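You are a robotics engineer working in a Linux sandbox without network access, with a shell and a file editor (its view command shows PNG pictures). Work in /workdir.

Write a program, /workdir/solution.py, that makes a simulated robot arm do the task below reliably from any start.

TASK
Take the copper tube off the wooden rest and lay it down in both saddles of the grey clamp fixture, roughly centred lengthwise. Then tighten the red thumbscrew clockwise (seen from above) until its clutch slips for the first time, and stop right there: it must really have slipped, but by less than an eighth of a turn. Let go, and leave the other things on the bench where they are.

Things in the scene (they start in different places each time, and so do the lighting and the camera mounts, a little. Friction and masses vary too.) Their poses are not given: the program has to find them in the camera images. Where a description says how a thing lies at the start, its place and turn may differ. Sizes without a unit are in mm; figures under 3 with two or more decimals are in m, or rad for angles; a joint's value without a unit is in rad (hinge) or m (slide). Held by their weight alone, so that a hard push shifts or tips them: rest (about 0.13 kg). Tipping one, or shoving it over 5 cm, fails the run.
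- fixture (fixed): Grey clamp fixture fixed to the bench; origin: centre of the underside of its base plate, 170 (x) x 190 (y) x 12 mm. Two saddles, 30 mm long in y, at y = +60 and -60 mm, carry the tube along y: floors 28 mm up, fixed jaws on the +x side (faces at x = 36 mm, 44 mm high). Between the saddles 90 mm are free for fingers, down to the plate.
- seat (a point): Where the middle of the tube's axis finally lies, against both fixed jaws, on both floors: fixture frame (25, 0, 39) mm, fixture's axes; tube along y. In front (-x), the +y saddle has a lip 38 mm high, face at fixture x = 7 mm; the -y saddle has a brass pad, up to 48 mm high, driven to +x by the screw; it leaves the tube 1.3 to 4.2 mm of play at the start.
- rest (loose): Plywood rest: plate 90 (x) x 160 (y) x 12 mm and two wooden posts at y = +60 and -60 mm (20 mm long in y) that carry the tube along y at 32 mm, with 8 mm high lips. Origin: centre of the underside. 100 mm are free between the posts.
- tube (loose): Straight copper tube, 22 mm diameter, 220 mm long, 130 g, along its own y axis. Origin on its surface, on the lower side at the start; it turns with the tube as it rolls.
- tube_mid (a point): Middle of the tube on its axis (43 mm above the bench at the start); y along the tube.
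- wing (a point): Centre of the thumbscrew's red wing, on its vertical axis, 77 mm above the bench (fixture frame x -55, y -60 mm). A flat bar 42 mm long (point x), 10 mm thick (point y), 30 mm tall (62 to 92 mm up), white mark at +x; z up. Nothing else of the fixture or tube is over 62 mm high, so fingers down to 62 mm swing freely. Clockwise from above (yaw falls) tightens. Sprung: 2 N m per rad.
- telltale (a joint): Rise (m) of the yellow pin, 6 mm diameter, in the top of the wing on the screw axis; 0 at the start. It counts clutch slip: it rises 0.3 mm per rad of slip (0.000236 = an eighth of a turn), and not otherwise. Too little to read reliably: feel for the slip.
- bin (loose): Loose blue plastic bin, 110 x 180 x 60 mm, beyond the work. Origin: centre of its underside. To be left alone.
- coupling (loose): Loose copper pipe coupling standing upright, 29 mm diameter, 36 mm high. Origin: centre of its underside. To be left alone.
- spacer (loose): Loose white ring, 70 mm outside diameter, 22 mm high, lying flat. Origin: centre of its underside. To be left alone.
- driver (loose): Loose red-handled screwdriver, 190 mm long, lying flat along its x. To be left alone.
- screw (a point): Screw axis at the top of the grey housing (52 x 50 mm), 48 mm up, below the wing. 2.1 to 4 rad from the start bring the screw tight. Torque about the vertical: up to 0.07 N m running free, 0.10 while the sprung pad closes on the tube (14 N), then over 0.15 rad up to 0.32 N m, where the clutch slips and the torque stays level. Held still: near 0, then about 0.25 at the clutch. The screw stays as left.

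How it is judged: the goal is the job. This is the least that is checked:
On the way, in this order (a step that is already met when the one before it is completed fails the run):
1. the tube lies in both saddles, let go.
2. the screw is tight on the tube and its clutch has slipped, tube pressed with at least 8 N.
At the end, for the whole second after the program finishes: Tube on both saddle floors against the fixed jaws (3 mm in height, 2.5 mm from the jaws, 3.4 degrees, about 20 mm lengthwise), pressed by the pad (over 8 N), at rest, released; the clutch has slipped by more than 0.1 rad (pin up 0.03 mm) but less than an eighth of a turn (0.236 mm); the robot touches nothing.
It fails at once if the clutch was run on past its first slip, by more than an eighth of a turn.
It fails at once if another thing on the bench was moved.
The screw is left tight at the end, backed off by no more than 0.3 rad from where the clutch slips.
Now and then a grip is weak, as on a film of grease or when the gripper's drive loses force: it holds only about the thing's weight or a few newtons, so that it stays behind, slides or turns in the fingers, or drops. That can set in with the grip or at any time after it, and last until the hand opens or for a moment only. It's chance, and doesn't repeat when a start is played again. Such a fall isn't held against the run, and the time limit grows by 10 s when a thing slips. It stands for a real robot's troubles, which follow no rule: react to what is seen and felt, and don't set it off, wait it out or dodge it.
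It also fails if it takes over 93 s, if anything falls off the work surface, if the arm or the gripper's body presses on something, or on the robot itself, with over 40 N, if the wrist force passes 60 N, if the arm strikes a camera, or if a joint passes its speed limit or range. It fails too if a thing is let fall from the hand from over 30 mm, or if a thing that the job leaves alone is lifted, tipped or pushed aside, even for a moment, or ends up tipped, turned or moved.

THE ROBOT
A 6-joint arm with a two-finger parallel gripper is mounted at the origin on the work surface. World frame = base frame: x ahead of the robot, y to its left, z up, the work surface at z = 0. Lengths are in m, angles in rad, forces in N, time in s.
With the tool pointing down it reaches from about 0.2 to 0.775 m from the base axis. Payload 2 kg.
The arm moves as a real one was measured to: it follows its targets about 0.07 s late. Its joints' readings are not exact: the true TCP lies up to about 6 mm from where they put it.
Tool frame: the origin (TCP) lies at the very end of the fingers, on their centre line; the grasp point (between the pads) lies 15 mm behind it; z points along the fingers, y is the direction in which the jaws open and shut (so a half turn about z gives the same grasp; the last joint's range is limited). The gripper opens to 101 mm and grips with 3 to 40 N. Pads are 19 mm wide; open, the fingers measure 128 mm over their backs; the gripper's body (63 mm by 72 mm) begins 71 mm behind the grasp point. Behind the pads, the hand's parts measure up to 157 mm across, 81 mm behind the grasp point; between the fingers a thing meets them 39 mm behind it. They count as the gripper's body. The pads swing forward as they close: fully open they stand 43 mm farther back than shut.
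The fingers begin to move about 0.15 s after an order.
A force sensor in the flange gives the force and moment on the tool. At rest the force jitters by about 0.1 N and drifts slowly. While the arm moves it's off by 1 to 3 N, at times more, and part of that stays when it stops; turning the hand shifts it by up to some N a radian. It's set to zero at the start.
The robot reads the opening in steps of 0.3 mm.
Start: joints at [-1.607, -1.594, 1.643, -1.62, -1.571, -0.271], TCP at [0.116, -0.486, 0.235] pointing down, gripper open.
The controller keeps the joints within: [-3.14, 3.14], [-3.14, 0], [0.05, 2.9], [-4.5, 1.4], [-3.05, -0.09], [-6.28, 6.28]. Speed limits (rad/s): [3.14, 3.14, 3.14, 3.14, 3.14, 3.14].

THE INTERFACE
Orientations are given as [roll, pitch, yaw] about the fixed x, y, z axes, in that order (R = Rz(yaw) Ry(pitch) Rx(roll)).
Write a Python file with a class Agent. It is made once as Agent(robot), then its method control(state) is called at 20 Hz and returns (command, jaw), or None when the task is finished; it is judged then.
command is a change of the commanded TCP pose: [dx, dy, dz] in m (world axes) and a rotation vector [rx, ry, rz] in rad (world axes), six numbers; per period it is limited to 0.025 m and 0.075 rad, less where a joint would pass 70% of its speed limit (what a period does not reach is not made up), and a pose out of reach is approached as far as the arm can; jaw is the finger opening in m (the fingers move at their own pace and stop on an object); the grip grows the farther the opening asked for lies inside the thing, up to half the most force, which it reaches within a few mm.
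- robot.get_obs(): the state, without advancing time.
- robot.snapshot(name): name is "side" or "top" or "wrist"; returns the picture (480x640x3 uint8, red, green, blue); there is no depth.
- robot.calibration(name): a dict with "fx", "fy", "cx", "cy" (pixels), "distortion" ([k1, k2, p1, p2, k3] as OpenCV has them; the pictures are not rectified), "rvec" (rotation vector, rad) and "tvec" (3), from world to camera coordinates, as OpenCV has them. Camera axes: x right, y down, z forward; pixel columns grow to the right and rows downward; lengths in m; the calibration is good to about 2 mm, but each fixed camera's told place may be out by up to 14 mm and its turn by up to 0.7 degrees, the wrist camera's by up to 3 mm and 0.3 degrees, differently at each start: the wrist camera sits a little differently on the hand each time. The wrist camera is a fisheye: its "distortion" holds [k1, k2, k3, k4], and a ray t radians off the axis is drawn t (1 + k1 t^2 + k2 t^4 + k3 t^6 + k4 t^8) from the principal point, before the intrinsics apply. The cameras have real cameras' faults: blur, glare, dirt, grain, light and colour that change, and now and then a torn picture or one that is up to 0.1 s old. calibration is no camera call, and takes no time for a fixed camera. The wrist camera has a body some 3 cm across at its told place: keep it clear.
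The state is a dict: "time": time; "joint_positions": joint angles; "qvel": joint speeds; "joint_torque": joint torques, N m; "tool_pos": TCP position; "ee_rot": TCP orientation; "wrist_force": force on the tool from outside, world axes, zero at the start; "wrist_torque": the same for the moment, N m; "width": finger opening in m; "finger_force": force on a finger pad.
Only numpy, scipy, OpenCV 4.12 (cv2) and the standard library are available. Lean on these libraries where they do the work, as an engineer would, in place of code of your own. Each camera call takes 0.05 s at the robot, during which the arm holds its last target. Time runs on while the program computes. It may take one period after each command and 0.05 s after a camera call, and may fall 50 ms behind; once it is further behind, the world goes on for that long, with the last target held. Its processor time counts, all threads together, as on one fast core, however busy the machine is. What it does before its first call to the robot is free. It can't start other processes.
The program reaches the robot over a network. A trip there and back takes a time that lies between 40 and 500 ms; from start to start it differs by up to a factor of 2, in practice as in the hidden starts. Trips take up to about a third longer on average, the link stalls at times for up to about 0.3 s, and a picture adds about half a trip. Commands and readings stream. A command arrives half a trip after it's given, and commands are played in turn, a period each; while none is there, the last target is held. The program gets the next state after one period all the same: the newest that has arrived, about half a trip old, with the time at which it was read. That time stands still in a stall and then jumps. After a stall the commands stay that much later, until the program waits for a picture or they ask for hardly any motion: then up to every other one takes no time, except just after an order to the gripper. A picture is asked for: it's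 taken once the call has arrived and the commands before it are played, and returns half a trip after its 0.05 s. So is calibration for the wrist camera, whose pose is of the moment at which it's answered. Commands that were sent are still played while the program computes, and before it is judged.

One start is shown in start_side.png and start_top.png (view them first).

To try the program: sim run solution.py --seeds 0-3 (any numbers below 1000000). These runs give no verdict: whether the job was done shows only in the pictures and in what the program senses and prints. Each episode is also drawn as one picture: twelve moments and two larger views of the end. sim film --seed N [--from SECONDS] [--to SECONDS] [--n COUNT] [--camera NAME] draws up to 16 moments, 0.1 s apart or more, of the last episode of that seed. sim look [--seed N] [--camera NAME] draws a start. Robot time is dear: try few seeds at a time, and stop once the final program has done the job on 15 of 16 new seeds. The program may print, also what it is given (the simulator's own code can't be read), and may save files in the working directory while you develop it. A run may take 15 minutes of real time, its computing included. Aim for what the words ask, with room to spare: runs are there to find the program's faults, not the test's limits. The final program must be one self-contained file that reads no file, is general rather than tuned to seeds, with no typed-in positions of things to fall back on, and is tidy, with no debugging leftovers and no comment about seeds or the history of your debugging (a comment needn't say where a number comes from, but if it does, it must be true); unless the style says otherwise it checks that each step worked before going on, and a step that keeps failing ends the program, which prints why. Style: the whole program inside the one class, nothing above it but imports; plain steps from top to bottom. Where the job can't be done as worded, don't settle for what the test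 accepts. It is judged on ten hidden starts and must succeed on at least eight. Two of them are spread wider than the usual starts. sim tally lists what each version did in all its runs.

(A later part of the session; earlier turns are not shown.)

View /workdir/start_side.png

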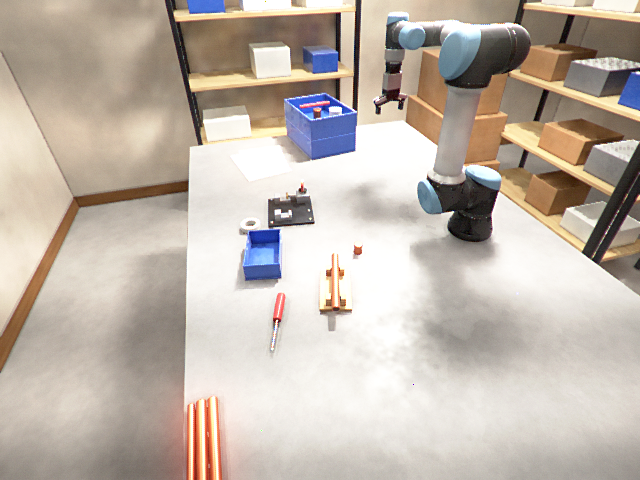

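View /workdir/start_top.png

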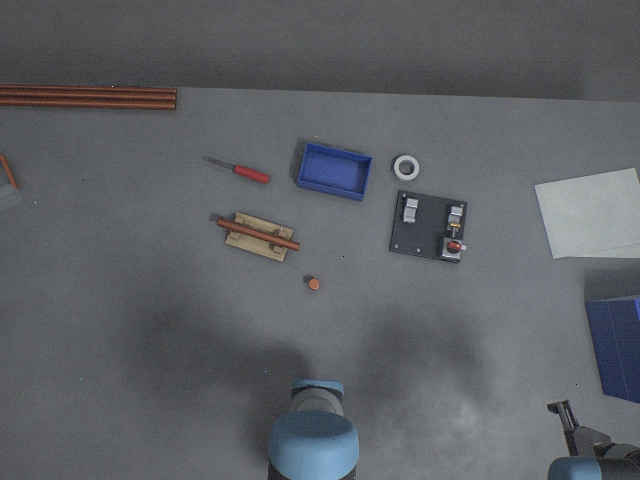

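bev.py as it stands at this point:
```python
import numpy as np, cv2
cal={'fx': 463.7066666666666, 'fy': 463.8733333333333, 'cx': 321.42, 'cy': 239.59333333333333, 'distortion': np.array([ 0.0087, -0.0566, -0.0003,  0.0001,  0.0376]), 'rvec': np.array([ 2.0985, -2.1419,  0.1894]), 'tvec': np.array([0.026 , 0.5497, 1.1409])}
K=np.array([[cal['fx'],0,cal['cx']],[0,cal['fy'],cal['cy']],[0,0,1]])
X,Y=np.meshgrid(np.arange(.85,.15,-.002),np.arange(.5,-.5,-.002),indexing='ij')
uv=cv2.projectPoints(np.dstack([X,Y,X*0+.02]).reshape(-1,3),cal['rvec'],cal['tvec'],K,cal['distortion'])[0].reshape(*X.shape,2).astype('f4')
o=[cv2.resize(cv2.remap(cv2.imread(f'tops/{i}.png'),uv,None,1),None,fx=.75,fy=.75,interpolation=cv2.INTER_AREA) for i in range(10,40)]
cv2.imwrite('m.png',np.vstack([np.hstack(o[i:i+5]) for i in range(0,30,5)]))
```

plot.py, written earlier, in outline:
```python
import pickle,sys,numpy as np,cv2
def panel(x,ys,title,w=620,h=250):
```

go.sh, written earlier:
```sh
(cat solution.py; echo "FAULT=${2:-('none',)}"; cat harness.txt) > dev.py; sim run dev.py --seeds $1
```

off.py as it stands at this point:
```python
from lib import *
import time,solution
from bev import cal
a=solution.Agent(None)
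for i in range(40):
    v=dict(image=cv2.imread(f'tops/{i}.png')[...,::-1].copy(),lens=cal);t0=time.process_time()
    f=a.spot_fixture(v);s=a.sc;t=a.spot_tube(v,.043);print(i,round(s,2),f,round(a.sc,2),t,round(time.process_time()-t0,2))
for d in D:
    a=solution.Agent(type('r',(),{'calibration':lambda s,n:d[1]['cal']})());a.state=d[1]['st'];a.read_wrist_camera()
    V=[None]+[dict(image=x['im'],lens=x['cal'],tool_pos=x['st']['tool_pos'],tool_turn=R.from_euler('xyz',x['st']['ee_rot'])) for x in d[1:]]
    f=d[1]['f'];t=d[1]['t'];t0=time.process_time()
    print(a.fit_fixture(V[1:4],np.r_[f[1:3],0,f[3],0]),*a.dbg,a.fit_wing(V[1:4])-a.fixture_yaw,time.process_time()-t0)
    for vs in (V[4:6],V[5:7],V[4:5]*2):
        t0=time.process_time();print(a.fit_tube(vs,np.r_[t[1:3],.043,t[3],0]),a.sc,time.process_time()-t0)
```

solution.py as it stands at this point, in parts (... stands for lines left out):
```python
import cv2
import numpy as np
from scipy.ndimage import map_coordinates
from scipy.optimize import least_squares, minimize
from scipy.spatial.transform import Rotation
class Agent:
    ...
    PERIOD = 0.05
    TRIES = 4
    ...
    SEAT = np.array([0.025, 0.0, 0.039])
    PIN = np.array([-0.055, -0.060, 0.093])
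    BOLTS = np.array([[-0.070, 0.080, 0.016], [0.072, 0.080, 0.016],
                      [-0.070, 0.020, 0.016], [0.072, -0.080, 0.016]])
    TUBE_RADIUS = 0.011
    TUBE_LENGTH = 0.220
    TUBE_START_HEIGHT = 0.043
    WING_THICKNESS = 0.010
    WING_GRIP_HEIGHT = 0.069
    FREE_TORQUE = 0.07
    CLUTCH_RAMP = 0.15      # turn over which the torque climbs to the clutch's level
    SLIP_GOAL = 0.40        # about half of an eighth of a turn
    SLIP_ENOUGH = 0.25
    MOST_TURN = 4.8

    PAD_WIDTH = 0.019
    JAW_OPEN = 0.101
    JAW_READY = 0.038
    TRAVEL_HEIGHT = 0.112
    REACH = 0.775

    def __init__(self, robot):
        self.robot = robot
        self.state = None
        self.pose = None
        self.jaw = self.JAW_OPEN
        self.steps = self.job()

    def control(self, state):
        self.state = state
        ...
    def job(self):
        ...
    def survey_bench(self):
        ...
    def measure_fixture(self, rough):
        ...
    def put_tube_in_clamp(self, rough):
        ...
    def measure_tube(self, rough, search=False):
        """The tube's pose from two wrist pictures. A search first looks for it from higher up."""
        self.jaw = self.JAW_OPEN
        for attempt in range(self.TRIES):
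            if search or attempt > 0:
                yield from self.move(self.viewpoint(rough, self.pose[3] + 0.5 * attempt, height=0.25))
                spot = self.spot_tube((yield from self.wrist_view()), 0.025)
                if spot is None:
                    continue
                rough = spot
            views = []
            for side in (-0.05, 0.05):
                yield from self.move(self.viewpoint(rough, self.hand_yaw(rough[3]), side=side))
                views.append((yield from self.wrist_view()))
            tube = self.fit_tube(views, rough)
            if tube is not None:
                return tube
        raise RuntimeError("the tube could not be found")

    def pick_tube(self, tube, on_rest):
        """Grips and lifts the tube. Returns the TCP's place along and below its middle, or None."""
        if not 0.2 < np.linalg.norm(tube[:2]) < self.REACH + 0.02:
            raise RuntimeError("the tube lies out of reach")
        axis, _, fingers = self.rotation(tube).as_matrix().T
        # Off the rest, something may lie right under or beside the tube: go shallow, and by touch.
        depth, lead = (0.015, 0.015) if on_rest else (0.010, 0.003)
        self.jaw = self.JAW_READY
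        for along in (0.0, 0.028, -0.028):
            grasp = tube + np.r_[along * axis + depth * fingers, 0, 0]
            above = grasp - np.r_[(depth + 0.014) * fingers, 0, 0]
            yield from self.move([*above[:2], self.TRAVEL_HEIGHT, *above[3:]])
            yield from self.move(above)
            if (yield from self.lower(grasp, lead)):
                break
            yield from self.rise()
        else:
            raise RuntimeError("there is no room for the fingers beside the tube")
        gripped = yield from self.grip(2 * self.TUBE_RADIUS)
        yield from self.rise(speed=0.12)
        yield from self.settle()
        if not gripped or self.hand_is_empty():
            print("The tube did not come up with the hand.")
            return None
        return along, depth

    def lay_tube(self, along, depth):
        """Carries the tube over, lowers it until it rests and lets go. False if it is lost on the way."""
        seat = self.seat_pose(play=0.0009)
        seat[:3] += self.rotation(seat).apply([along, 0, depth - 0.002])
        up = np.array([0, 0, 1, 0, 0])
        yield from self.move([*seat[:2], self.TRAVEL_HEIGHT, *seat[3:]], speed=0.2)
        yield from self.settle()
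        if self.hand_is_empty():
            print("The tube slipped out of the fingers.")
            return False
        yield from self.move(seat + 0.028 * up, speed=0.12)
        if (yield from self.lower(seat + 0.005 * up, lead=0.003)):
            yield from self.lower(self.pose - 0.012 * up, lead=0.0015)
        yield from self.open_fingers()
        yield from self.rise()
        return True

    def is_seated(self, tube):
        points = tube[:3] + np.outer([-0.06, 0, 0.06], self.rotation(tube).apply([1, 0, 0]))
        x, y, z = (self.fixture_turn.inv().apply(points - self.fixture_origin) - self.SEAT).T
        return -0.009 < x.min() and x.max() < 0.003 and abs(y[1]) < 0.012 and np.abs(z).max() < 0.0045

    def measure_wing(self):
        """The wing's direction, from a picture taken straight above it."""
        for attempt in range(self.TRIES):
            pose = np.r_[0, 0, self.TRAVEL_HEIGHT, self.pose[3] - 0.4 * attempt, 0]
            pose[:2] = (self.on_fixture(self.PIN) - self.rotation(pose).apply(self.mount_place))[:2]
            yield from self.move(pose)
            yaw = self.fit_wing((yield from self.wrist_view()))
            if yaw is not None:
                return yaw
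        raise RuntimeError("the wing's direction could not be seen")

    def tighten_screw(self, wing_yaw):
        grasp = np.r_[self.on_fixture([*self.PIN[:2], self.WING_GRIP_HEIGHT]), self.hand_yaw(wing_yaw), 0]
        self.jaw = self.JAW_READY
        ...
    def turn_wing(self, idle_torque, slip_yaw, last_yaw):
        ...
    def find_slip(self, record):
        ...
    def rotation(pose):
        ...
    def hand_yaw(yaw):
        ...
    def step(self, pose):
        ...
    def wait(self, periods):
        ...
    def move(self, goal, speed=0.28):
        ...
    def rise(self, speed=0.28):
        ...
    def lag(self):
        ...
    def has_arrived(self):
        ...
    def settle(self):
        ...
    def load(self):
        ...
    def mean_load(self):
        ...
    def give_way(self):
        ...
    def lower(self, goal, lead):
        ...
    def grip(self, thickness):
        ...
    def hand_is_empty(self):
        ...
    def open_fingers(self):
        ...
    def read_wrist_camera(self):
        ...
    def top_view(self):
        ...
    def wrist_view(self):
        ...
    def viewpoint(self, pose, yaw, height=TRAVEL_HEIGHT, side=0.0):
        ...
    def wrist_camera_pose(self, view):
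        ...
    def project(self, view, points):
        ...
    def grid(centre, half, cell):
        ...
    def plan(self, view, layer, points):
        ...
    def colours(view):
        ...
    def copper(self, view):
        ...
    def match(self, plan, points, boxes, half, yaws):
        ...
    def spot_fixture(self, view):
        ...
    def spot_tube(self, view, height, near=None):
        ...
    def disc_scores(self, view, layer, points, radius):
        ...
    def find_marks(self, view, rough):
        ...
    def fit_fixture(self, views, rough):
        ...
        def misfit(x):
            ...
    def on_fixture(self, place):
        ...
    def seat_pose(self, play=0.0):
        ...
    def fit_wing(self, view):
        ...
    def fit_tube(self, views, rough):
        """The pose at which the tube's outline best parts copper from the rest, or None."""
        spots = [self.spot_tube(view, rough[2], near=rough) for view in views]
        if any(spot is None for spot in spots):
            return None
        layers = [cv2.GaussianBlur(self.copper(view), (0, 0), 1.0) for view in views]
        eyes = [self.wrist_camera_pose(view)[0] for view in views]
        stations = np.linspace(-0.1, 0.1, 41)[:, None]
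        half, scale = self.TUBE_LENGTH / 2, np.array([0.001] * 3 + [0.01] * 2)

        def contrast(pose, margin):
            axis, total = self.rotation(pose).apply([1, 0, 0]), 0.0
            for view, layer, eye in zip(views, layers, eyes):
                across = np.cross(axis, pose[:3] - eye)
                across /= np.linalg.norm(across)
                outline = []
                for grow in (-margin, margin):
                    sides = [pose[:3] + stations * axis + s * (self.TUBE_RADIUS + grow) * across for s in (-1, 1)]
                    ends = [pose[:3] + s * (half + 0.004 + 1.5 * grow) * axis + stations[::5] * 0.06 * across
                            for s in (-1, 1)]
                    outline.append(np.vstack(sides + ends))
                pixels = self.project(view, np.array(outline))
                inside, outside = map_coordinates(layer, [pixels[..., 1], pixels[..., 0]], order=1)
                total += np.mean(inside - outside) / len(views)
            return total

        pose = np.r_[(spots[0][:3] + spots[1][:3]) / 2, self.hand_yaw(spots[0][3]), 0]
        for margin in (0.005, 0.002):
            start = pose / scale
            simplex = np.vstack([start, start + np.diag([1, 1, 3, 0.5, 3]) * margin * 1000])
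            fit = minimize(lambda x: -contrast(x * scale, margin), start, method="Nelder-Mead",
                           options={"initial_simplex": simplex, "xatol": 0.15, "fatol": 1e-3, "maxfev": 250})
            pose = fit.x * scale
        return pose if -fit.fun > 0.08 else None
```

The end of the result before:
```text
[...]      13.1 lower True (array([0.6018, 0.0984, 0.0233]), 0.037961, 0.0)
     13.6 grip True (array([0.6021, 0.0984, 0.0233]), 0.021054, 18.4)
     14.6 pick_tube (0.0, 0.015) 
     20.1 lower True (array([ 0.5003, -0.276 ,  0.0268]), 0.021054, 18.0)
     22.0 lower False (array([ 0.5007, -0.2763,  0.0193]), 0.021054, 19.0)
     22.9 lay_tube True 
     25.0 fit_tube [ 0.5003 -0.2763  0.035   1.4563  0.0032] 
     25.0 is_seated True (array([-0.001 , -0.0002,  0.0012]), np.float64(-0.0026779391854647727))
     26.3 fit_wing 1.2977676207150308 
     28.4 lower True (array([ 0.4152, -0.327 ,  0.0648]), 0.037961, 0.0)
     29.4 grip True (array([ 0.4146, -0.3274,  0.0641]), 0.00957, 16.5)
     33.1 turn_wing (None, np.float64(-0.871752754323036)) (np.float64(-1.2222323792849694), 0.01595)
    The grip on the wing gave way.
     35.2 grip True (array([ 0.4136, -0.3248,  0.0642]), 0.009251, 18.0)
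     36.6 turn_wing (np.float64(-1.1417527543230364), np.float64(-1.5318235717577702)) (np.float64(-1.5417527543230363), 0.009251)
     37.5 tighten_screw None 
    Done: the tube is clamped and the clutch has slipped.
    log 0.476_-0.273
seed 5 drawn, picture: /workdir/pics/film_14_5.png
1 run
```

```bash
cd /workdir; sim film --seed 4 --from 16.2 --to 24.1 --n 16 --camera top
```

```text
picture: /workdir/pics/part_0_4.png
```

View /workdir/pics/part_0_4.png

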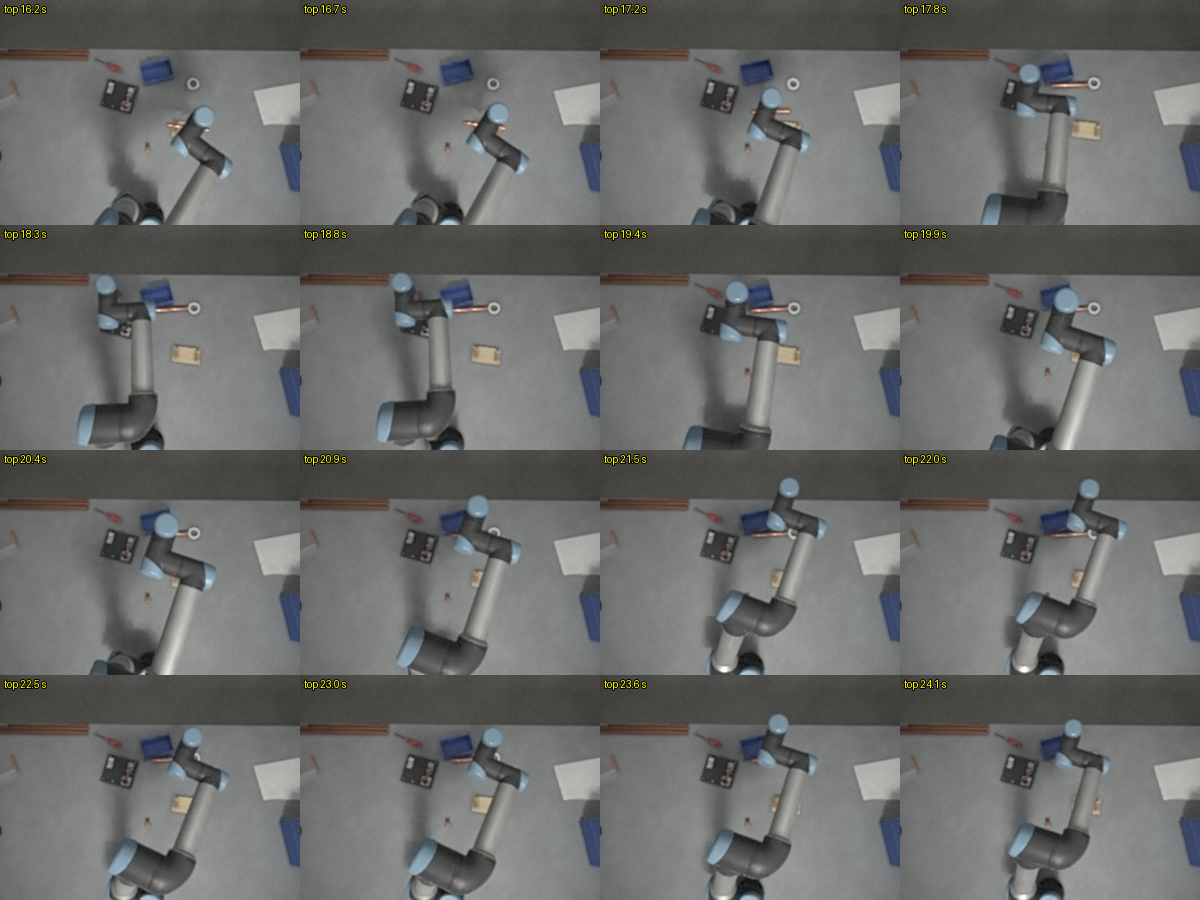

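```bash
cd /workdir; python3 - <<'E'
s=open('solution.py').read()
def rep(a,b):
    global s
    assert a in s,a
    s=s.replace(a,b)
a=s.index('    def pick_tube'); b=s.index('    def is_seated')
s=s[:a]+'''    def pick_tube(self, tube, on_rest):
        """Grips and lifts the tube. Returns the TCP's place along and below its middle, or None."""
        if not 0.2 < np.linalg.norm(tube[:2]) < self.REACH + 0.02:
            raise RuntimeError("the tube lies out of reach")
        axis, _, fingers = self.rotation(tube).as_matrix().T
        # Off the rest, things may lie right under or beside the tube: grip shallow, and go by touch.
        depth, lead, places = (0.015, 0.015, [0.0]) if on_rest else (0.010, 0.004, self.free_places(tube))
        self.jaw = self.JAW_READY
        for along in places:
            grasp = tube + np.r_[along * axis + depth * fingers, 0, 0]
            height = max(self.fixture_origin[2] + self.LOW_HEIGHT, grasp[2] + 0.025)
            above = grasp + np.r_[fingers * (height - grasp[2]) / fingers[2], 0, 0]
            yield from self.move([*above[:2], self.TRAVEL_HEIGHT, *above[3:]])
            yield from self.move(above)
            if (yield from self.lower(grasp, lead)):
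                break
            yield from self.rise()
        else:
            print("The fingers met something beside the tube.")
            return None
        gripped = yield from self.grip(2 * self.TUBE_RADIUS)
        yield from self.move([*self.pose[:2], self.carry_height(tube, along), *self.pose[3:]], speed=0.12)
        yield from self.settle()
        if gripped and not self.hand_is_empty():
            return along, depth
        print("The tube did not come up with the hand.")
        yield from self.rise()
        return None

    def carry_height(self, tube, along):
        """Low, so that a tube that slips does not fall far, unless it could touch the wing or hang down."""
        for pose in np.linspace(tube, self.seat_pose(), 30):
            x, y, _ = self.rotation(pose).inv().apply(self.on_fixture(self.PIN) - pose[:3])
            if abs(x) < 0.16 and abs(y) < 0.06:
                return self.TRAVEL_HEIGHT
        level = abs(tube[4]) < 0.04 and along == 0 and tube[2] < 0.05
        return self.fixture_origin[2] + self.LOW_HEIGHT if level else self.TRAVEL_HEIGHT

    def lay_tube(self, along, depth):
        """Carries the tube over, lowers it until it rests and lets go. False if it is lost on the way."""
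        seat = self.seat_pose(play=0.0009)
        seat[:3] += self.rotation(seat).apply([along, 0, depth - 0.002])
        up = np.array([0, 0, 1, 0, 0])
        yield from self.move([*seat[:2], self.pose[2], *seat[3:]], speed=0.16)
        yield from self.settle()
        if self.hand_is_empty():
            print("The tube slipped out of the fingers.")
            yield from self.rise()
            return False
        yield from self.move(seat + 0.028 * up, speed=0.12)
        if (yield from self.lower(seat + 0.005 * up, lead=0.003)):
            yield from self.lower(self.pose - 0.012 * up, lead=0.0015)
        yield from self.open_fingers()
        yield from self.rise()
        return True

'''+s[b:]
rep('''    TRAVEL_HEIGHT = 0.112
''','''    TRAVEL_HEIGHT = 0.112   # clears the wing
    LOW_HEIGHT = 0.070      # clears everything else
''')
rep('''            tube = self.fit_tube(views, rough)
            if tube is not None:
                return tube
''','''            tube = self.fit_tube(views, rough)
            if tube is not None:
                self.tube_views = views
                return tube
''')
rep('''        return pose if -fit.fun > 0.08 else None
''','''        lying = self.fixture_origin[2] + self.TUBE_RADIUS
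        if pose[2] < lying + 0.002:
            pose[2], pose[4] = lying, 0.0
        return pose if -fit.fun > 0.08 else None

    def free_places(self, tube):
        """Places along the tube that the saddles leave free, those with bare ground beside them first."""
        layers = [self.colours(view) for view in self.tube_views]
        footprint = self.grid([0, 0, self.TUBE_RADIUS], 0.012, 0.002).reshape(-1, 3)

        def clutter(along, side):
            points = tube[:3] + self.rotation(tube).apply(footprint + [along, side, 0])
            costs = []
            for view, colours in zip(self.tube_views, layers):
                light, red, yellow = (self.plan(view, layer, points[None]) for layer in colours)
                costs.append(np.std(light) + np.mean(np.abs(red) + np.abs(yellow)))
            return min(costs)

        return sorted([0.0, 0.028, -0.028, 0.092, -0.092],
                      key=lambda along: max(clutter(along, -0.027), clutter(along, 0.027)) + 3 * abs(along))[:3]
''')
rep('''        self.jaw = self.JAW_OPEN
        self.steps''','''        self.jaw = self.JAW_OPEN
        self.lens = self.mount_place = self.mount_turn = self.mount_error = None
        self.fixture_origin = self.fixture_turn = self.fixture_yaw = None
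        self.tube_views = []
        self.steps''')
open('solution.py','w').write(s)
E
sed -i "s/fit_wing fit_tube/fit_wing free_places carry_height fit_tube/" harness.txt
sh go.sh 4 "('drop',0.08)"; sh go.sh 6-7 "('drop',0.3)"; sh go.sh 8 "('lag',9)"; sh go.sh 5 "('wing',-1.25,0.016)"
```

```text
seed 4: ran (55.05 s, 1.42 s of it while the program computed)
  peaks (forces smoothed over 0.04 s; joint_speed as a share of its limit): {'wrist_N': 15.93, 'joint_speed': 0.47}
  printed:
      9.1 fit_fixture True (array([ 0.6661,  0.1922, -0.0062]), array([-0.0018,  0.0068, -0.2293]), array([ 0.0002,  0.002 , -0.    ,  0.0016,  0.0002, -0.0001]))
     12.4 fit_tube [ 0.4718 -0.1878  0.038   1.4763 -0.0057] 
     15.0 lower True (array([ 0.4717, -0.1876,  0.023 ]), 0.037961, 0.0)
     15.5 grip True (array([ 0.4719, -0.1877,  0.0231]), 0.021054, 18.4)
     15.5 carry_height 0.112 
     16.5 pick_tube (0.0, 0.015) 
    The tube slipped out of the fingers.
     19.5 lay_tube False 
     23.7 fit_tube [ 0.7254 -0.1277  0.0048  1.473   0.    ] 
     23.7 is_seated False (array([ 0.1054, -0.2981, -0.0279]), np.float64(0.13156211450648136))
    The tube is not in both saddles.
     23.7 free_places [0.0, 0.028, -0.028] 
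     30.6 lower True (array([ 0.7254, -0.1277, -0.0044]), 0.037961, 0.0)
     31.2 grip True (array([ 0.7255, -0.1277, -0.005 ]), 0.020735, 18.0)
     31.2 carry_height 0.063774155322557 
     32.0 pick_tube (0.0, 0.01) 
     37.3 lower True (array([0.6897, 0.1868, 0.0305]), 0.020735, 17.7)
     40.5 lower True (array([0.6902, 0.1868, 0.0186]), 0.020735, 20.6)
     41.4 lay_tube True 
     43.5 fit_tube [0.6894 0.1864 0.0326 1.3412 0.0074] 
     43.5 is_seated True (array([-0.0012, -0.0005, -0.0001]), np.float64(-0.0002871780463078455))
     44.8 fit_wing 1.578127576852092 
     47.0 lower True (array([0.5992, 0.1464, 0.0634]), 0.037961, 0.0)
     48.0 grip True (array([0.5988, 0.1458, 0.0636]), 0.00957, 16.6)
     52.8 turn_wing (np.float64(-1.2653031213617245), np.float64(-1.656393992176394)) (np.float64(-1.6653031213617244), 0.009251)
     53.7 tighten_screw None 
    Done: the tube is clamped and the clutch has slipped.
    log 0.666_0.192
seed 4 drawn, picture: /workdir/pics/film_15_4.png
1 run
seed 6: ran (53.7 s, 1.38 s of it while the program computed)
  peaks (forces smoothed over 0.04 s; joint_speed as a share of its limit): {'wrist_N': 16.41, 'joint_speed': 0.48}
  printed:
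      8.7 fit_fixture True (array([ 0.5192,  0.1919, -0.0014]), array([-0.0018,  0.0086, -0.0548]), array([ 0.0001,  0.0014, -0.    ,  0.0012, -0.0006, -0.0004]))
     11.9 fit_tube [ 0.5218 -0.2206  0.042   1.7423 -0.0124] 
     14.5 lower True (array([ 0.5217, -0.2204,  0.0271]), 0.037961, 0.0)
     15.1 grip True (array([ 0.5219, -0.2205,  0.0272]), 0.020735, 18.1)
     15.1 carry_height 0.06863373049360375 
     15.8 pick_tube (0.0, 0.015) 
    The tube slipped out of the fingers.
     19.1 lay_tube False 
     23.2 fit_tube [ 0.6671 -0.023   0.0096  1.6983  0.    ] 
     23.2 is_seated False (array([ 0.1344, -0.2065, -0.0271]), np.float64(0.1823030606404048))
    The tube is not in both saddles.
     23.2 free_places [-0.092, -0.028, 0.092] 
     30.2 lower True (array([ 0.6788, -0.1142,  0.    ]), 0.037961, 0.0)
     30.7 grip True (array([ 0.6789, -0.1143, -0.0002]), 0.020735, 17.8)
     30.7 carry_height 0.112 
     31.9 pick_tube (-0.092, 0.01) 
     37.2 lower True (array([0.5382, 0.0988, 0.0351]), 0.020735, 17.9)
     39.0 lower False (array([0.538 , 0.0987, 0.0279]), 0.020735, 18.6)
     39.9 lay_tube True 
     41.9 fit_tube [0.5436 0.1897 0.0376 1.5249 0.0009] 
     41.9 is_seated True (array([-0.0008, -0.0009,  0.0001]), np.float64(0.00890402343686958))
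     43.2 fit_wing 1.3996129516438576 
     45.3 lower True (array([0.4615, 0.1351, 0.0691]), 0.037961, 0.0)
     46.2 grip True (array([0.4608, 0.1349, 0.0682]), 0.009251, 16.4)
     51.3 turn_wing (np.float64(-1.0919074312922867), np.float64(-1.485286213229506)) (np.float64(-1.4939076238501245), 0.009251)
     52.1 tighten_screw None 
    Done: the tube is clamped and the clutch has slipped.
    log 0.519_0.192
seed 7: ran (52.38 s, 1.35 s of it while the program computed)
  peaks (forces smoothed over 0.04 s; joint_speed as a share of its limit): {'wrist_N': 18.4, 'joint_speed': 0.49}
  printed:
      7.0 fit_fixture True (array([ 0.3944, -0.2411, -0.0026]), array([ 0.0066,  0.0035, -0.1428]), array([ 0.0002,  0.0027, -0.    ,  0.0027, -0.0002, -0.0003]))
     10.5 fit_tube [ 0.5422  0.2121  0.0396  1.5816 -0.0027] 
     13.2 lower True (array([0.5421, 0.2121, 0.0254]), 0.037961, 0.0)
     13.8 grip True (array([0.5423, 0.2121, 0.0248]), 0.021054, 18.2)
     13.8 carry_height 0.06740502483213692 
     14.4 pick_tube (0.0, 0.015) 
    The tube slipped out of the fingers.
     18.0 lay_tube False 
     21.6 fit_tube [0.4804 0.0281 0.0084 1.5217 0.    ] 
     21.6 is_seated False (array([ 0.0217,  0.2788, -0.0296]), np.float64(0.09363270821156644))
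    The tube is not in both saddles.
     21.6 free_places [0.0, 0.028, -0.028] 
     28.5 lower True (array([ 0.4804,  0.0281, -0.001 ]), 0.037961, 0.0)
     29.0 grip True (array([ 0.4806,  0.0281, -0.0014]), 0.020735, 17.3)
     29.0 carry_height 0.06740502483213692 
     29.8 pick_tube (0.0, 0.01) 
     34.7 lower True (array([ 0.4183, -0.2447,  0.0338]), 0.020735, 17.8)
     36.5 lower False (array([ 0.4186, -0.245 ,  0.0264]), 0.020735, 18.7)
     37.4 lay_tube True 
     39.4 fit_tube [ 0.4182 -0.2461  0.0366  1.4269 -0.0053] 
     39.4 is_seated True (array([-0.0009, -0.0013,  0.0003]), np.float64(-0.0011144191141969628))
     40.8 fit_wing 2.2129769699709008 
     43.1 lower True (array([ 0.3316, -0.2931,  0.0667]), 0.037961, 0.0)
     44.2 grip True (array([ 0.3319, -0.2932,  0.0664]), 0.00957, 16.6)
     50.2 turn_wing (np.float64(-1.1850039155055474), np.float64(-1.573271336524558)) (np.float64(-1.5870838868665618), 0.009251)
     51.0 tighten_screw None 
    Done: the tube is clamped and the clutch has slipped.
    log 0.394_-0.241
seed 6 drawn, picture: /workdir/pics/film_17_6.png
seed 7 drawn, picture: /workdir/pics/film_17_7.png
2 run
seed 8: ran (57.49 s, 1.0 s of it while the program computed)
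  peaks (forces smoothed over 0.04 s; joint_speed as a share of its limit): {'wrist_N': 12.55, 'joint_speed': 0.47}
  printed:
      9.0 fit_fixture True (array([ 0.5664,  0.3149, -0.003 ]), array([-0.0025,  0.006 ,  0.19  ]), array([ 0.0011,  0.0033,  0.    ,  0.0009, -0.0036, -0.0016]))
     13.0 fit_tube [ 0.489  -0.2997  0.0399  1.19   -0.0108] 
     16.5 lower True (array([ 0.489 , -0.2995,  0.0253]), 0.037961, 0.0)
     17.4 grip True (array([ 0.4892, -0.2996,  0.0251]), 0.021054, 18.3)
     17.4 carry_height 0.112 
     18.7 pick_tube (0.0, 0.015) 
     29.5 lower True (array([0.5902, 0.3195, 0.0287]), 0.021054, 18.0)
     32.9 lower False (array([0.5905, 0.3196, 0.0207]), 0.021054, 18.7)
     34.2 lay_tube True 
     36.6 fit_tube [ 0.5902  0.3194  0.0356  1.7596 -0.0018] 
     36.6 is_seated True (array([-0.0011, -0.0001, -0.0002]), np.float64(-0.0012367997921320928))
     37.8 fit_wing 2.912938578219597 
     41.7 lower True (array([0.5241, 0.2458, 0.0673]), 0.037961, 0.0)
     43.0 grip True (array([0.5244, 0.2464, 0.0668]), 0.009251, 19.5)
     54.5 turn_wing (np.float64(-0.8594277062506539), np.float64(-1.2515631023458296)) (np.float64(-1.2650677563775048), 0.009251)
     55.7 tighten_screw None 
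    Done: the tube is clamped and the clutch has slipped.
    log 0.566_0.315
seed 8 drawn, picture: /workdir/pics/film_18_8.png
1 run
seed 5: ran (38.97 s, 0.99 s of it while the program computed)
  peaks (forces smoothed over 0.04 s; joint_speed as a share of its limit): {'wrist_N': 15.45, 'joint_speed': 0.49}
  printed:
      7.6 fit_fixture True (array([ 0.4763, -0.2731, -0.0051]), array([ 0.0072,  0.0047, -0.1119]), array([-0.0011,  0.0014, -0.    , -0.0008, -0.002 , -0.001 ]))
     10.8 fit_tube [0.6021 0.0986 0.0384 1.1051 0.0128] 
     13.3 lower True (array([0.6018, 0.0985, 0.0235]), 0.037961, 0.0)
     13.9 grip True (array([0.6021, 0.0985, 0.0235]), 0.021054, 18.3)
     13.9 carry_height 0.06492531572412685 
     14.5 pick_tube (0.0, 0.015) 
     20.1 lower True (array([ 0.5003, -0.276 ,  0.0267]), 0.021054, 18.0)
     21.9 lower False (array([ 0.5007, -0.2763,  0.0195]), 0.021054, 19.0)
     22.9 lay_tube True 
     25.0 fit_tube [ 0.5003 -0.2763  0.0351  1.4568  0.0035] 
     25.0 is_seated True (array([-0.001 , -0.0003,  0.0013]), np.float64(-0.0021456171980145378))
     26.3 fit_wing 1.2990869583262072 
     28.4 lower True (array([ 0.4152, -0.327 ,  0.0647]), 0.037961, 0.0)
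     29.3 grip True (array([ 0.4146, -0.3274,  0.0641]), 0.00957, 16.5)
     33.4 turn_wing (np.float64(-1.1446158458737634), np.float64(-1.0801927004676015)) (np.float64(-1.4309130416737925), 0.01595)
    The grip on the wing gave way.
     35.5 grip True (array([ 0.4139, -0.3247,  0.0642]), 0.00957, 16.9)
     36.5 turn_wing (np.float64(-1.1446158458737634), np.float64(-1.5386996809895832)) (np.float64(-1.5446158458737633), 0.00957)
     37.2 tighten_screw None 
    Done: the tube is clamped and the clutch has slipped.
    log 0.476_-0.273
seed 5 drawn, picture: /workdir/pics/film_19_5.png
1 run
```

```bash
cd /workdir; sed -i 's/self.pose - 0.012 \* up/self.pose - 0.014 * up/' solution.py
for s in $(seq 40 139); do p=$(sim look --seed $s --camera top | awk '{print $2}'); mv $p tops/$s.png; done
cat > off.py <<'E'
import cv2,numpy as np,solution
from bev import cal
a=solution.Agent(None);m=a.match;S=[]
def mm(*x):
    r=m(*x);S.append(r);return r
a.match=mm;o=[]
for i in range(140):
    v=dict(image=cv2.imread(f'tops/{i}.png')[...,::-1].copy(),lens=cal);a.spot_fixture(v);a.spot_tube(v,.043)
    o.append([i,S[-2][0],*S[-2][1][[0,1,3]],S[-1][0],*S[-1][1][[0,1,3]]])
o=np.array(o);np.set_printoptions(precision=2,suppress=True);print(o.min(0),o.max(0),sep='\n');print(o[np.argsort(o[:,1])[:6]]);print(o[np.argsort(o[:,5])[:5]]);print(o[abs(o[:,4])>.5])
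E
python3 off.py
```

```bash
cd /workdir; sh go.sh 10-17 | grep -v -E "lower True|carry_h|fit_fixture True|drawn|tighten_s"
```

```text
[ 0.    0.41  0.38 -0.32 -0.94  0.69  0.4  -0.34  0.73]
[139.     0.81   0.66   0.36   0.31   0.92   0.68   0.38   2.3 ]
[[ 98.     0.41   0.5   -0.04  -0.94   0.81   0.46   0.24   1.36]
 [133.     0.41   0.6    0.23   0.     0.85   0.57  -0.1    1.62]
 [105.     0.45   0.56   0.27   0.     0.85   0.48  -0.17   1.73]
 [ 71.     0.46   0.43   0.27   0.     0.87   0.54  -0.22   1.47]
 [  2.     0.48   0.6    0.24  -0.31   0.81   0.46  -0.06   1.52]
 [ 23.     0.5    0.6    0.3   -0.31   0.84   0.61  -0.08   1.88]]
[[ 13.     0.74   0.5   -0.26  -0.1    0.69   0.58   0.28   1.36]
 [125.     0.58   0.64   0.2   -0.21   0.72   0.58  -0.12   2.04]
 [ 90.     0.7    0.4    0.33  -0.1    0.73   0.46  -0.09   2.3 ]
 [119.     0.74   0.6    0.1   -0.21   0.73   0.45  -0.32   1.2 ]
 [ 36.     0.55   0.62   0.33  -0.1    0.76   0.54  -0.1    1.73]]
[[98.    0.41  0.5  -0.04 -0.94  0.81  0.46  0.24  1.36]]
```

```text
seed 10: ran (38.46 s, 1.21 s of it while the program computed)
  peaks (forces smoothed over 0.04 s; joint_speed as a share of its limit): {'wrist_N': 20.35, 'joint_speed': 0.5}
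  printed:
     11.1 fit_tube [ 0.4675 -0.1243  0.0393  2.0008 -0.0001] 
     14.3 grip True (array([ 0.4676, -0.1243,  0.0245]), 0.021054, 18.4)
     15.3 pick_tube (0.0, 0.015) 
     24.3 lay_tube True 
     26.4 fit_tube [0.5303 0.0857 0.0349 1.3812 0.0088] 
     26.4 is_seated True (array([-0.0011,  0.0007,  0.0003]), np.float64(0.0003386677851049402))
     27.8 fit_wing 1.6569165841195228 
     31.1 grip True (array([0.4413, 0.0405, 0.0656]), 0.00957, 16.3)
     36.2 turn_wing (np.float64(-1.229983335139555), np.float64(-1.6250856367905406)) (np.float64(-1.6307315146972177), 0.009251)
    Done: the tube is clamped and the clutch has slipped.
    log 0.506_0.090
seed 11: ran (41.43 s, 1.16 s of it while the program computed)
  peaks (forces smoothed over 0.04 s; joint_speed as a share of its limit): {'wrist_N': 12.9, 'joint_speed': 0.48}
  printed:
     12.2 fit_tube [ 0.4891 -0.2231  0.0389  0.9345 -0.0027] 
     15.4 grip True (array([ 0.4892, -0.2232,  0.0241]), 0.021054, 18.3)
     16.2 pick_tube (0.0, 0.015) 
     23.9 lower False (array([0.6165, 0.1705, 0.0197]), 0.021054, 18.9)
     24.9 lay_tube True 
     26.9 fit_tube [ 0.616   0.1706  0.0348  1.3057 -0.0013] 
     26.9 is_seated True (array([-0.0012,  0.    ,  0.0002]), np.float64(-0.001758902887582181))
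     28.4 fit_wing 2.3555411978357665 
     32.0 grip True (array([0.5247, 0.1334, 0.0655]), 0.009251, 19.6)
     39.0 turn_wing (np.float64(-1.298603386757442), np.float64(-1.6910147472113057)) (np.float64(-1.7047435208687363), 0.009251)
    Done: the tube is clamped and the clutch has slipped.
    log 0.593_0.177
seed 12: ran (42.24 s, 1.18 s of it while the program computed)
  peaks (forces smoothed over 0.04 s; joint_speed as a share of its limit): {'wrist_N': 10.74, 'joint_speed': 0.48}
  printed:
     11.7 fit_tube [ 0.5423  0.2745  0.0419  1.1953 -0.0077] 
     14.7 grip True (array([0.5425, 0.2746, 0.0271]), 0.020735, 18.3)
     15.7 pick_tube (0.0, 0.015) 
     24.6 lower False (array([ 0.6464, -0.3057,  0.0227]), 0.020735, 18.9)
     25.5 lay_tube True 
     27.6 fit_tube [ 0.6463 -0.3046  0.0366  1.3934 -0.0036] 
     27.6 is_seated True (array([-0.0009,  0.001 , -0.    ]), np.float64(-0.0019585645745536784))
     28.9 fit_wing 2.4688251550006446 
     32.9 grip True (array([ 0.5583, -0.3506,  0.0672]), 0.009251, 19.0)
     39.8 turn_wing (np.float64(-1.2212879980849882), np.float64(-1.6170834183209264)) (np.float64(-1.62651998182819), 0.009251)
    Done: the tube is clamped and the clutch has slipped.
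    log 0.622_-0.301
seed 13: ran (39.98 s, 1.03 s of it while the program computed)
  peaks (forces smoothed over 0.04 s; joint_speed as a share of its limit): {'wrist_N': 14.63, 'joint_speed': 0.48}
  printed:
     11.2 fit_tube [ 0.567   0.2616  0.0406  1.4051 -0.0002] 
     14.6 grip True (array([0.5672, 0.2616, 0.0258]), 0.021054, 18.6)
     15.3 pick_tube (0.0, 0.015) 
     24.5 lower False (array([ 0.5293, -0.274 ,  0.0217]), 0.021054, 19.3)
     25.5 lay_tube True 
     27.6 fit_tube [ 0.5293 -0.2721  0.0369  1.4453  0.0042] 
     27.6 is_seated True (array([-0.0008,  0.0017,  0.0001]), np.float64(-0.0008622621393801211))
     28.9 fit_wing 2.217481940005514 
     32.2 grip True (array([ 0.4434, -0.3235,  0.0672]), 0.009251, 18.9)
     37.8 turn_wing (np.float64(-1.1511479516794363), np.float64(-1.541963365769408)) (np.float64(-1.551163914547217), 0.009251)
    Done: the tube is clamped and the clutch has slipped.
    log 0.505_-0.271
seed 14: ran (37.34 s, 1.12 s of it while the program computed)
  peaks (forces smoothed over 0.04 s; joint_speed as a share of its limit): {'wrist_N': 16.39, 'joint_speed': 0.48}
  printed:
     11.3 fit_tube [0.658  0.2484 0.0391 2.1336 0.0042] 
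     14.3 grip True (array([0.6581, 0.2484, 0.0243]), 0.021054, 18.6)
     14.9 pick_tube (0.0, 0.015) 
     22.5 lower False (array([ 0.6251, -0.085 ,  0.0203]), 0.021054, 19.2)
     23.5 lay_tube True 
     25.6 fit_tube [ 0.6243 -0.0837  0.0367  1.8049 -0.0004] 
     25.6 is_seated True (array([-0.0011,  0.0012,  0.0005]), np.float64(-0.0003291952126955877))
     27.0 fit_wing 2.088826457970108 
     30.0 grip True (array([ 0.5617, -0.1623,  0.0667]), 0.009251, 17.2)
     35.0 turn_wing (np.float64(-0.7958239975546633), np.float64(-1.1935671653899873)) (np.float64(-1.2007999685007609), 0.009251)
    Done: the tube is clamped and the clutch has slipped.
    log 0.601_-0.090
seed 15: ran (37.25 s, 1.19 s of it while the program computed)
  peaks (forces smoothed over 0.04 s; joint_speed as a share of its limit): {'wrist_N': 17.75, 'joint_speed': 0.52}
  printed:
     11.9 fit_tube [ 0.4749 -0.1723  0.041   1.1918  0.0009] 
     15.0 grip True (array([ 0.4751, -0.1724,  0.0262]), 0.021054, 18.4)
     15.6 pick_tube (0.0, 0.015) 
     22.9 lower False (array([0.5061, 0.1754, 0.022 ]), 0.021054, 19.0)
     23.8 lay_tube True 
     25.9 fit_tube [0.5057 0.1761 0.0369 1.3116 0.0168] 
     25.9 is_seated True (array([-0.0012,  0.0007, -0.0003]), np.float64(-0.004209178658201473))
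     27.2 fit_wing 1.2707577193023298 
     30.3 grip True (array([0.4134, 0.1373, 0.0677]), 0.009251, 16.2)
     34.9 turn_wing (np.float64(-1.2911072025518322), np.float64(-1.6794343331732917)) (np.float64(-1.6911072025518323), 0.009251)
    Done: the tube is clamped and the clutch has slipped.
    log 0.482_0.181
seed 16: ran (39.06 s, 1.15 s of it while the program computed)
  peaks (forces smoothed over 0.04 s; joint_speed as a share of its limit): {'wrist_N': 10.95, 'joint_speed': 0.48}
  printed:
     11.4 fit_tube [ 0.4348  0.2329  0.0415  2.112  -0.013 ] 
     14.5 grip True (array([0.4348, 0.2331, 0.0267]), 0.021054, 18.2)
     15.4 pick_tube (0.0, 0.015) 
     24.4 lower False (array([ 0.6334, -0.3142,  0.0219]), 0.021054, 18.5)
     25.4 lay_tube True 
     27.4 fit_tube [ 0.6332 -0.3138  0.0353  1.4954 -0.0016] 
     27.4 is_seated True (array([-0.001 ,  0.0003, -0.0015]), np.float64(-0.002695540411590258))
     28.8 fit_wing 1.8195009627960714 
     31.7 grip True (array([ 0.5501, -0.3685,  0.0672]), 0.009251, 17.0)
     36.9 turn_wing (np.float64(-1.1098679696255176), np.float64(-1.508315550470547)) (np.float64(-1.5198679696255177), 0.009251)
    Done: the tube is clamped and the clutch has slipped.
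    log 0.609_-0.312
seed 17: ran (36.38 s, 1.12 s of it while the program computed)
  peaks (forces smoothed over 0.04 s; joint_speed as a share of its limit): {'wrist_N': 17.95, 'joint_speed': 0.5}
  printed:
     11.4 fit_tube [ 0.4697 -0.0943  0.0423  1.9062 -0.0013] 
     14.4 grip True (array([ 0.4699, -0.0943,  0.0274]), 0.020735, 18.4)
     15.5 pick_tube (0.0, 0.015) 
     22.6 lower False (array([0.5167, 0.2066, 0.0231]), 0.020735, 19.1)
     23.6 lay_tube True 
     25.6 fit_tube [0.5164 0.2074 0.0371 1.5059 0.0085] 
     25.6 is_seated True (array([-0.0009,  0.0007,  0.    ]), np.float64(-0.002020385317426099))
     27.0 fit_wing 1.3345061062895827 
     29.9 grip True (array([0.4331, 0.1516, 0.0678]), 0.009251, 16.3)
     34.2 turn_wing (np.float64(-1.083287729919571), np.float64(-1.4851431142681126)) (np.float64(-1.4892518132401622), 0.009251)
    Done: the tube is clamped and the clutch has slipped.
    log 0.492_0.208
8 run
```

```bash
cd /workdir; python3 plot.py 0.506_0.090; python3 - <<'E'
from plot import *
d,L=load('0.506_0.090')
e=[e for e in d['ev'] if e[0]=='pick_tube'][0];f=[e for e in d['ev'] if e[0]=='lay_tube'][0]
np.set_printoptions(precision=4,suppress=True,linewidth=200)
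for i in range(e[2]-20,f[2],5): print(round(L['time'][i],2),L['tool_pos'][i],L['wrist_force'][i].round(1),L['width'][i],round(L['finger_force'][i],1))
m=cv2.imread('m.png');t=np.hstack([cv2.imread(f'tops/{i}.png') for i in (98,133,105)])[:,:1860];cv2.imwrite('m.png',np.vstack([m,t]))
E
```

View /workdir/m.png

```text
14.26 [ 0.4676 -0.1243  0.0245] [ 5.  -0.4  3.3] 0.021054 18.4
14.51 [ 0.4672 -0.1241  0.0262] [ 4.9 -0.7 -1.9] 0.021054 18.0
14.76 [ 0.4673 -0.1242  0.057 ] [ 4.9 -0.4 -2.3] 0.021054 18.0
15.02 [ 0.4676 -0.1243  0.1001] [ 4.9 -0.9 -1.6] 0.021054 18.0
15.27 [ 0.4675 -0.1243  0.112 ] [ 4.8 -0.5 -1.9] 0.021054 18.0
15.51 [ 0.4685 -0.1205  0.1119] [ 4.8 -1.3 -1.1] 0.021054 18.0
15.77 [ 0.4779 -0.0896  0.1119] [ 4.9 -3.6 -0.7] 0.021054 18.0
16.02 [ 0.4935 -0.0377  0.1119] [ 6.  -2.7 -0.4] 0.021054 18.0
16.27 [0.5108 0.0198 0.1119] [ 4.5 -2.6 -0.7] 0.021054 18.0
16.52 [0.5238 0.0636 0.1119] [ 4.  -3.1 -0.9] 0.021054 18.0
16.77 [0.53   0.0843 0.1119] [ 3.8 -1.8 -0.4] 0.021054 18.0
17.02 [0.5304 0.085  0.1116] [ 4.2 -2.6  0.1] 0.021054 18.0
17.27 [0.5305 0.085  0.0842] [ 3.8 -1.6 -0. ] 0.021054 18.0
17.52 [0.5299 0.085  0.0508] [ 4.4 -1.5 -2. ] 0.021054 18.0
17.77 [0.5303 0.085  0.0494] [ 4.2 -2.1 -1.2] 0.021054 18.0
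18.02 [0.5303 0.085  0.0489] [ 4.  -2.1 -0.8] 0.021054 18.0
18.27 [0.5303 0.085  0.0464] [ 4.4 -2.1 -1.1] 0.021054 18.0
18.52 [0.5303 0.085  0.0439] [ 4.2 -2.3 -1. ] 0.021054 18.0
18.77 [0.5303 0.085  0.0414] [ 3.7 -2.6 -1.1] 0.021054 18.0
19.02 [0.5303 0.085  0.0389] [ 3.8 -2.6 -0.8] 0.021054 18.0
19.26 [0.5303 0.085  0.0365] [ 4.  -2.3 -0.4] 0.021054 18.0
19.52 [0.5303 0.085  0.0339] [ 4.1 -2.5 -0.6] 0.021054 18.0
19.76 [0.5303 0.085  0.0315] [ 4.  -2.6 -0.9] 0.021054 18.0
20.02 [0.5303 0.085  0.0289] [ 3.7 -2.7 -0.9] 0.021054 18.0
20.27 [0.5302 0.085  0.0265] [ 4.5 -2.2 -0.6] 0.021054 18.0
20.51 [0.5303 0.085  0.0264] [ 4.3 -2.3 -0.2] 0.021054 18.0
20.77 [0.5303 0.085  0.0257] [ 4.  -2.4 -0.7] 0.021054 18.0
21.01 [0.5303 0.085  0.0245] [ 4.2 -2.6 -0.8] 0.021054 18.0
21.26 [0.5303 0.085  0.0232] [ 4.2 -2.8 -0.6] 0.021054 18.0
21.52 [0.5303 0.085  0.0219] [ 4.5 -2.5 -1.2] 0.021054 18.0
21.76 [0.5303 0.085  0.0207] [ 4.4 -2.4 -0.5] 0.021054 18.0
22.02 [0.5306 0.085  0.0198] [ 3.8 -2.8  3.7] 0.021054 18.8
22.27 [0.5307 0.085  0.0186] [ 4.2 -2.8  4.4] 0.021054 19.5
22.52 [0.5307 0.085  0.0174] [ 4.2 -2.6  4.7] 0.021054 20.2
22.77 [0.5308 0.085  0.0162] [ 4.  -2.4  4.5] 0.021054 20.9
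23.02 [0.5308 0.085  0.0151] [ 3.6 -2.   4.8] 0.021054 21.6
23.27 [0.5309 0.085  0.0139] [ 3.5 -2.4  4.6] 0.021054 22.3
23.52 [0.531  0.085  0.0129] [ 3.5 -2.5  5.1] 0.021054 23.0
23.77 [0.5307 0.085  0.0126] [ 4.3 -2.4  0. ] 0.037961 0.0
24.02 [0.5302 0.085  0.0217] [ 4.3 -2.7 -1.8] 0.037961 0.0
24.27 [0.5309 0.085  0.084 ] [ 4.8 -3.1  1.4] 0.037961 0.0
```

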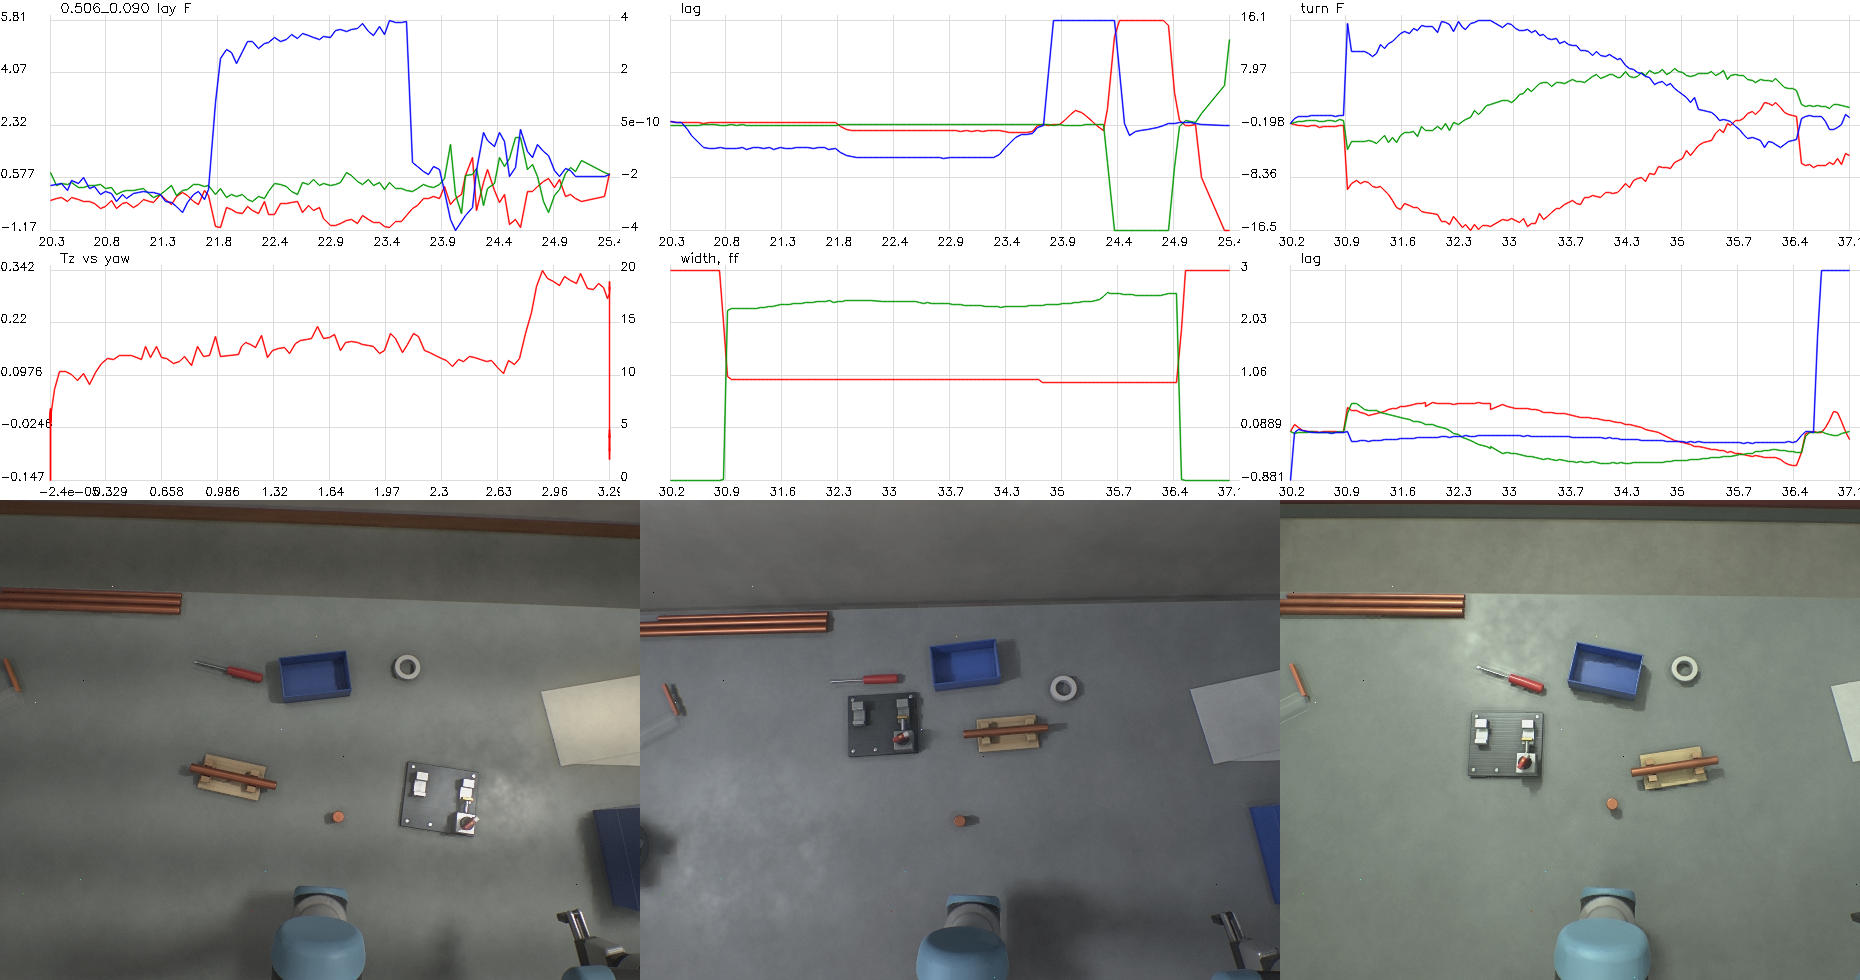

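```bash
cd /workdir; cat > off2.py <<'E'
import cv2,numpy as np,solution,sys
from bev import cal
from multiprocessing import Pool
cv2.setNumThreads(1)
def run(arg):
    i,(we,wr,ky,cl)=arg
    a=solution.Agent(None);view=dict(image=cv2.imread(f'tops/{i}.png')[...,::-1].copy(),lens=cal)
    points = a.grid([0.5, 0, 0.03], 0.56, 0.004)[:, 35:-35]
    light, red, yellow = (a.plan(view, layer, points) for layer in a.colours(view))
    edges=np.hypot(*np.gradient(light))
    light -= cv2.GaussianBlur(light, (0, 0), 15)
    plan = np.dstack([np.clip(light, -cl, cl), cv2.blur(np.clip(red - ky*abs(yellow), 0, 0.4), (7, 7)) * wr, we*cv2.blur(np.minimum(edges,.1),(3,3))])
    boxes = [(0,0,.182,.202,(0,0,1)),(0, 0, 0.162, 0.182, (-1, 0,0)), (0.026, 0.06, 0.066, 0.036, (1, 0,1)),(0.026, -0.06, 0.066, 0.036, (1, 0,1)), (-0.055, -0.06, 0.052, 0.05, (0.5, 1.5,1))]
    s,p=a.match(plan,points,boxes,.125,np.radians(np.arange(-30,31,6)))
    s2,p2=a.match(plan,points,boxes,.125,np.radians(np.arange(42,320,12)))
    return i,s,s-s2,p[3]
if __name__=='__main__':
  np.set_printoptions(precision=2,suppress=True,linewidth=200)
  for cfg in [(0,3,1,.3),(5,3,1,.3),(5,3,2,.3),(8,3,2,.3),(8,5,2,.3)]:
    o=np.array(Pool(4).map(run,[(i,cfg) for i in range(140)]));print(cfg,o[:,1].min().round(2),o[np.argsort(o[:,2])[:5]].ravel())
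E
python3 off2.py
```

```text
(0, 3, 1, 0.3) 0.31 [ 98.     0.31  -0.08  -0.1   71.     0.37   0.03   0.1  133.     0.36   0.05   0.    96.     0.42   0.08   0.   105.     0.37   0.08   0.  ]
(5, 3, 1, 0.3) 0.4 [ 98.     0.4    0.04  -0.1   71.     0.45   0.12   0.1  133.     0.44   0.12   0.    14.     0.5    0.14   0.21  12.     0.54   0.15  -0.21]
(5, 3, 2, 0.3) 0.39 [ 98.     0.39   0.03  -0.1   71.     0.44   0.1    0.1  133.     0.44   0.12   0.   117.     0.52   0.14  -0.1   14.     0.49   0.14   0.21]
(8, 3, 2, 0.3) 0.37 [98.    0.37  0.05 -0.1  71.    0.41  0.09  0.1  14.    0.47  0.12  0.21 48.    0.43  0.12  0.1  27.    0.46  0.14 -0.1 ]
(8, 5, 2, 0.3) 0.38 [ 98.     0.38   0.05  -0.1  133.     0.39   0.1    0.    71.     0.42   0.1    0.1    2.     0.44   0.12  -0.31  48.     0.45   0.13   0.1 ]
```

```bash
cd /workdir; sed -i 's/np.clip(light, -cl, cl)/np.clip(light, *cl)/; s/for cfg in .*/for cfg in [(5,3,1,(-.2,.6)),(5,3,1,(-.15,.4)),(6,4,1,(-.3,1)),(5,3,1,(-.15,.15))]:/' off2.py; python3 off2.py
```

```text
(5, 3, 1, (-0.2, 0.6)) 0.44 [ 98.     0.44   0.09  -0.1  133.     0.44   0.13   0.    71.     0.49   0.16   0.1    2.     0.52   0.16  -0.31  14.     0.54   0.17   0.21]
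(5, 3, 1, (-0.15, 0.4)) 0.43 [ 98.     0.43   0.09  -0.1  133.     0.43   0.12   0.    71.     0.49   0.16   0.1   14.     0.54   0.16   0.21   2.     0.5    0.17  -0.31]
(6, 4, 1, (-0.3, 1)) 0.41 [ 98.     0.44   0.09  -0.1  133.     0.41   0.1    0.     2.     0.49   0.15  -0.31  71.     0.48   0.15   0.1   14.     0.52   0.15   0.21]
(5, 3, 1, (-0.15, 0.15)) 0.37 [ 98.     0.37   0.04  -0.1   71.     0.43   0.1    0.   133.     0.43   0.13   0.    14.     0.51   0.13   0.21   2.     0.46   0.15  -0.31]
```

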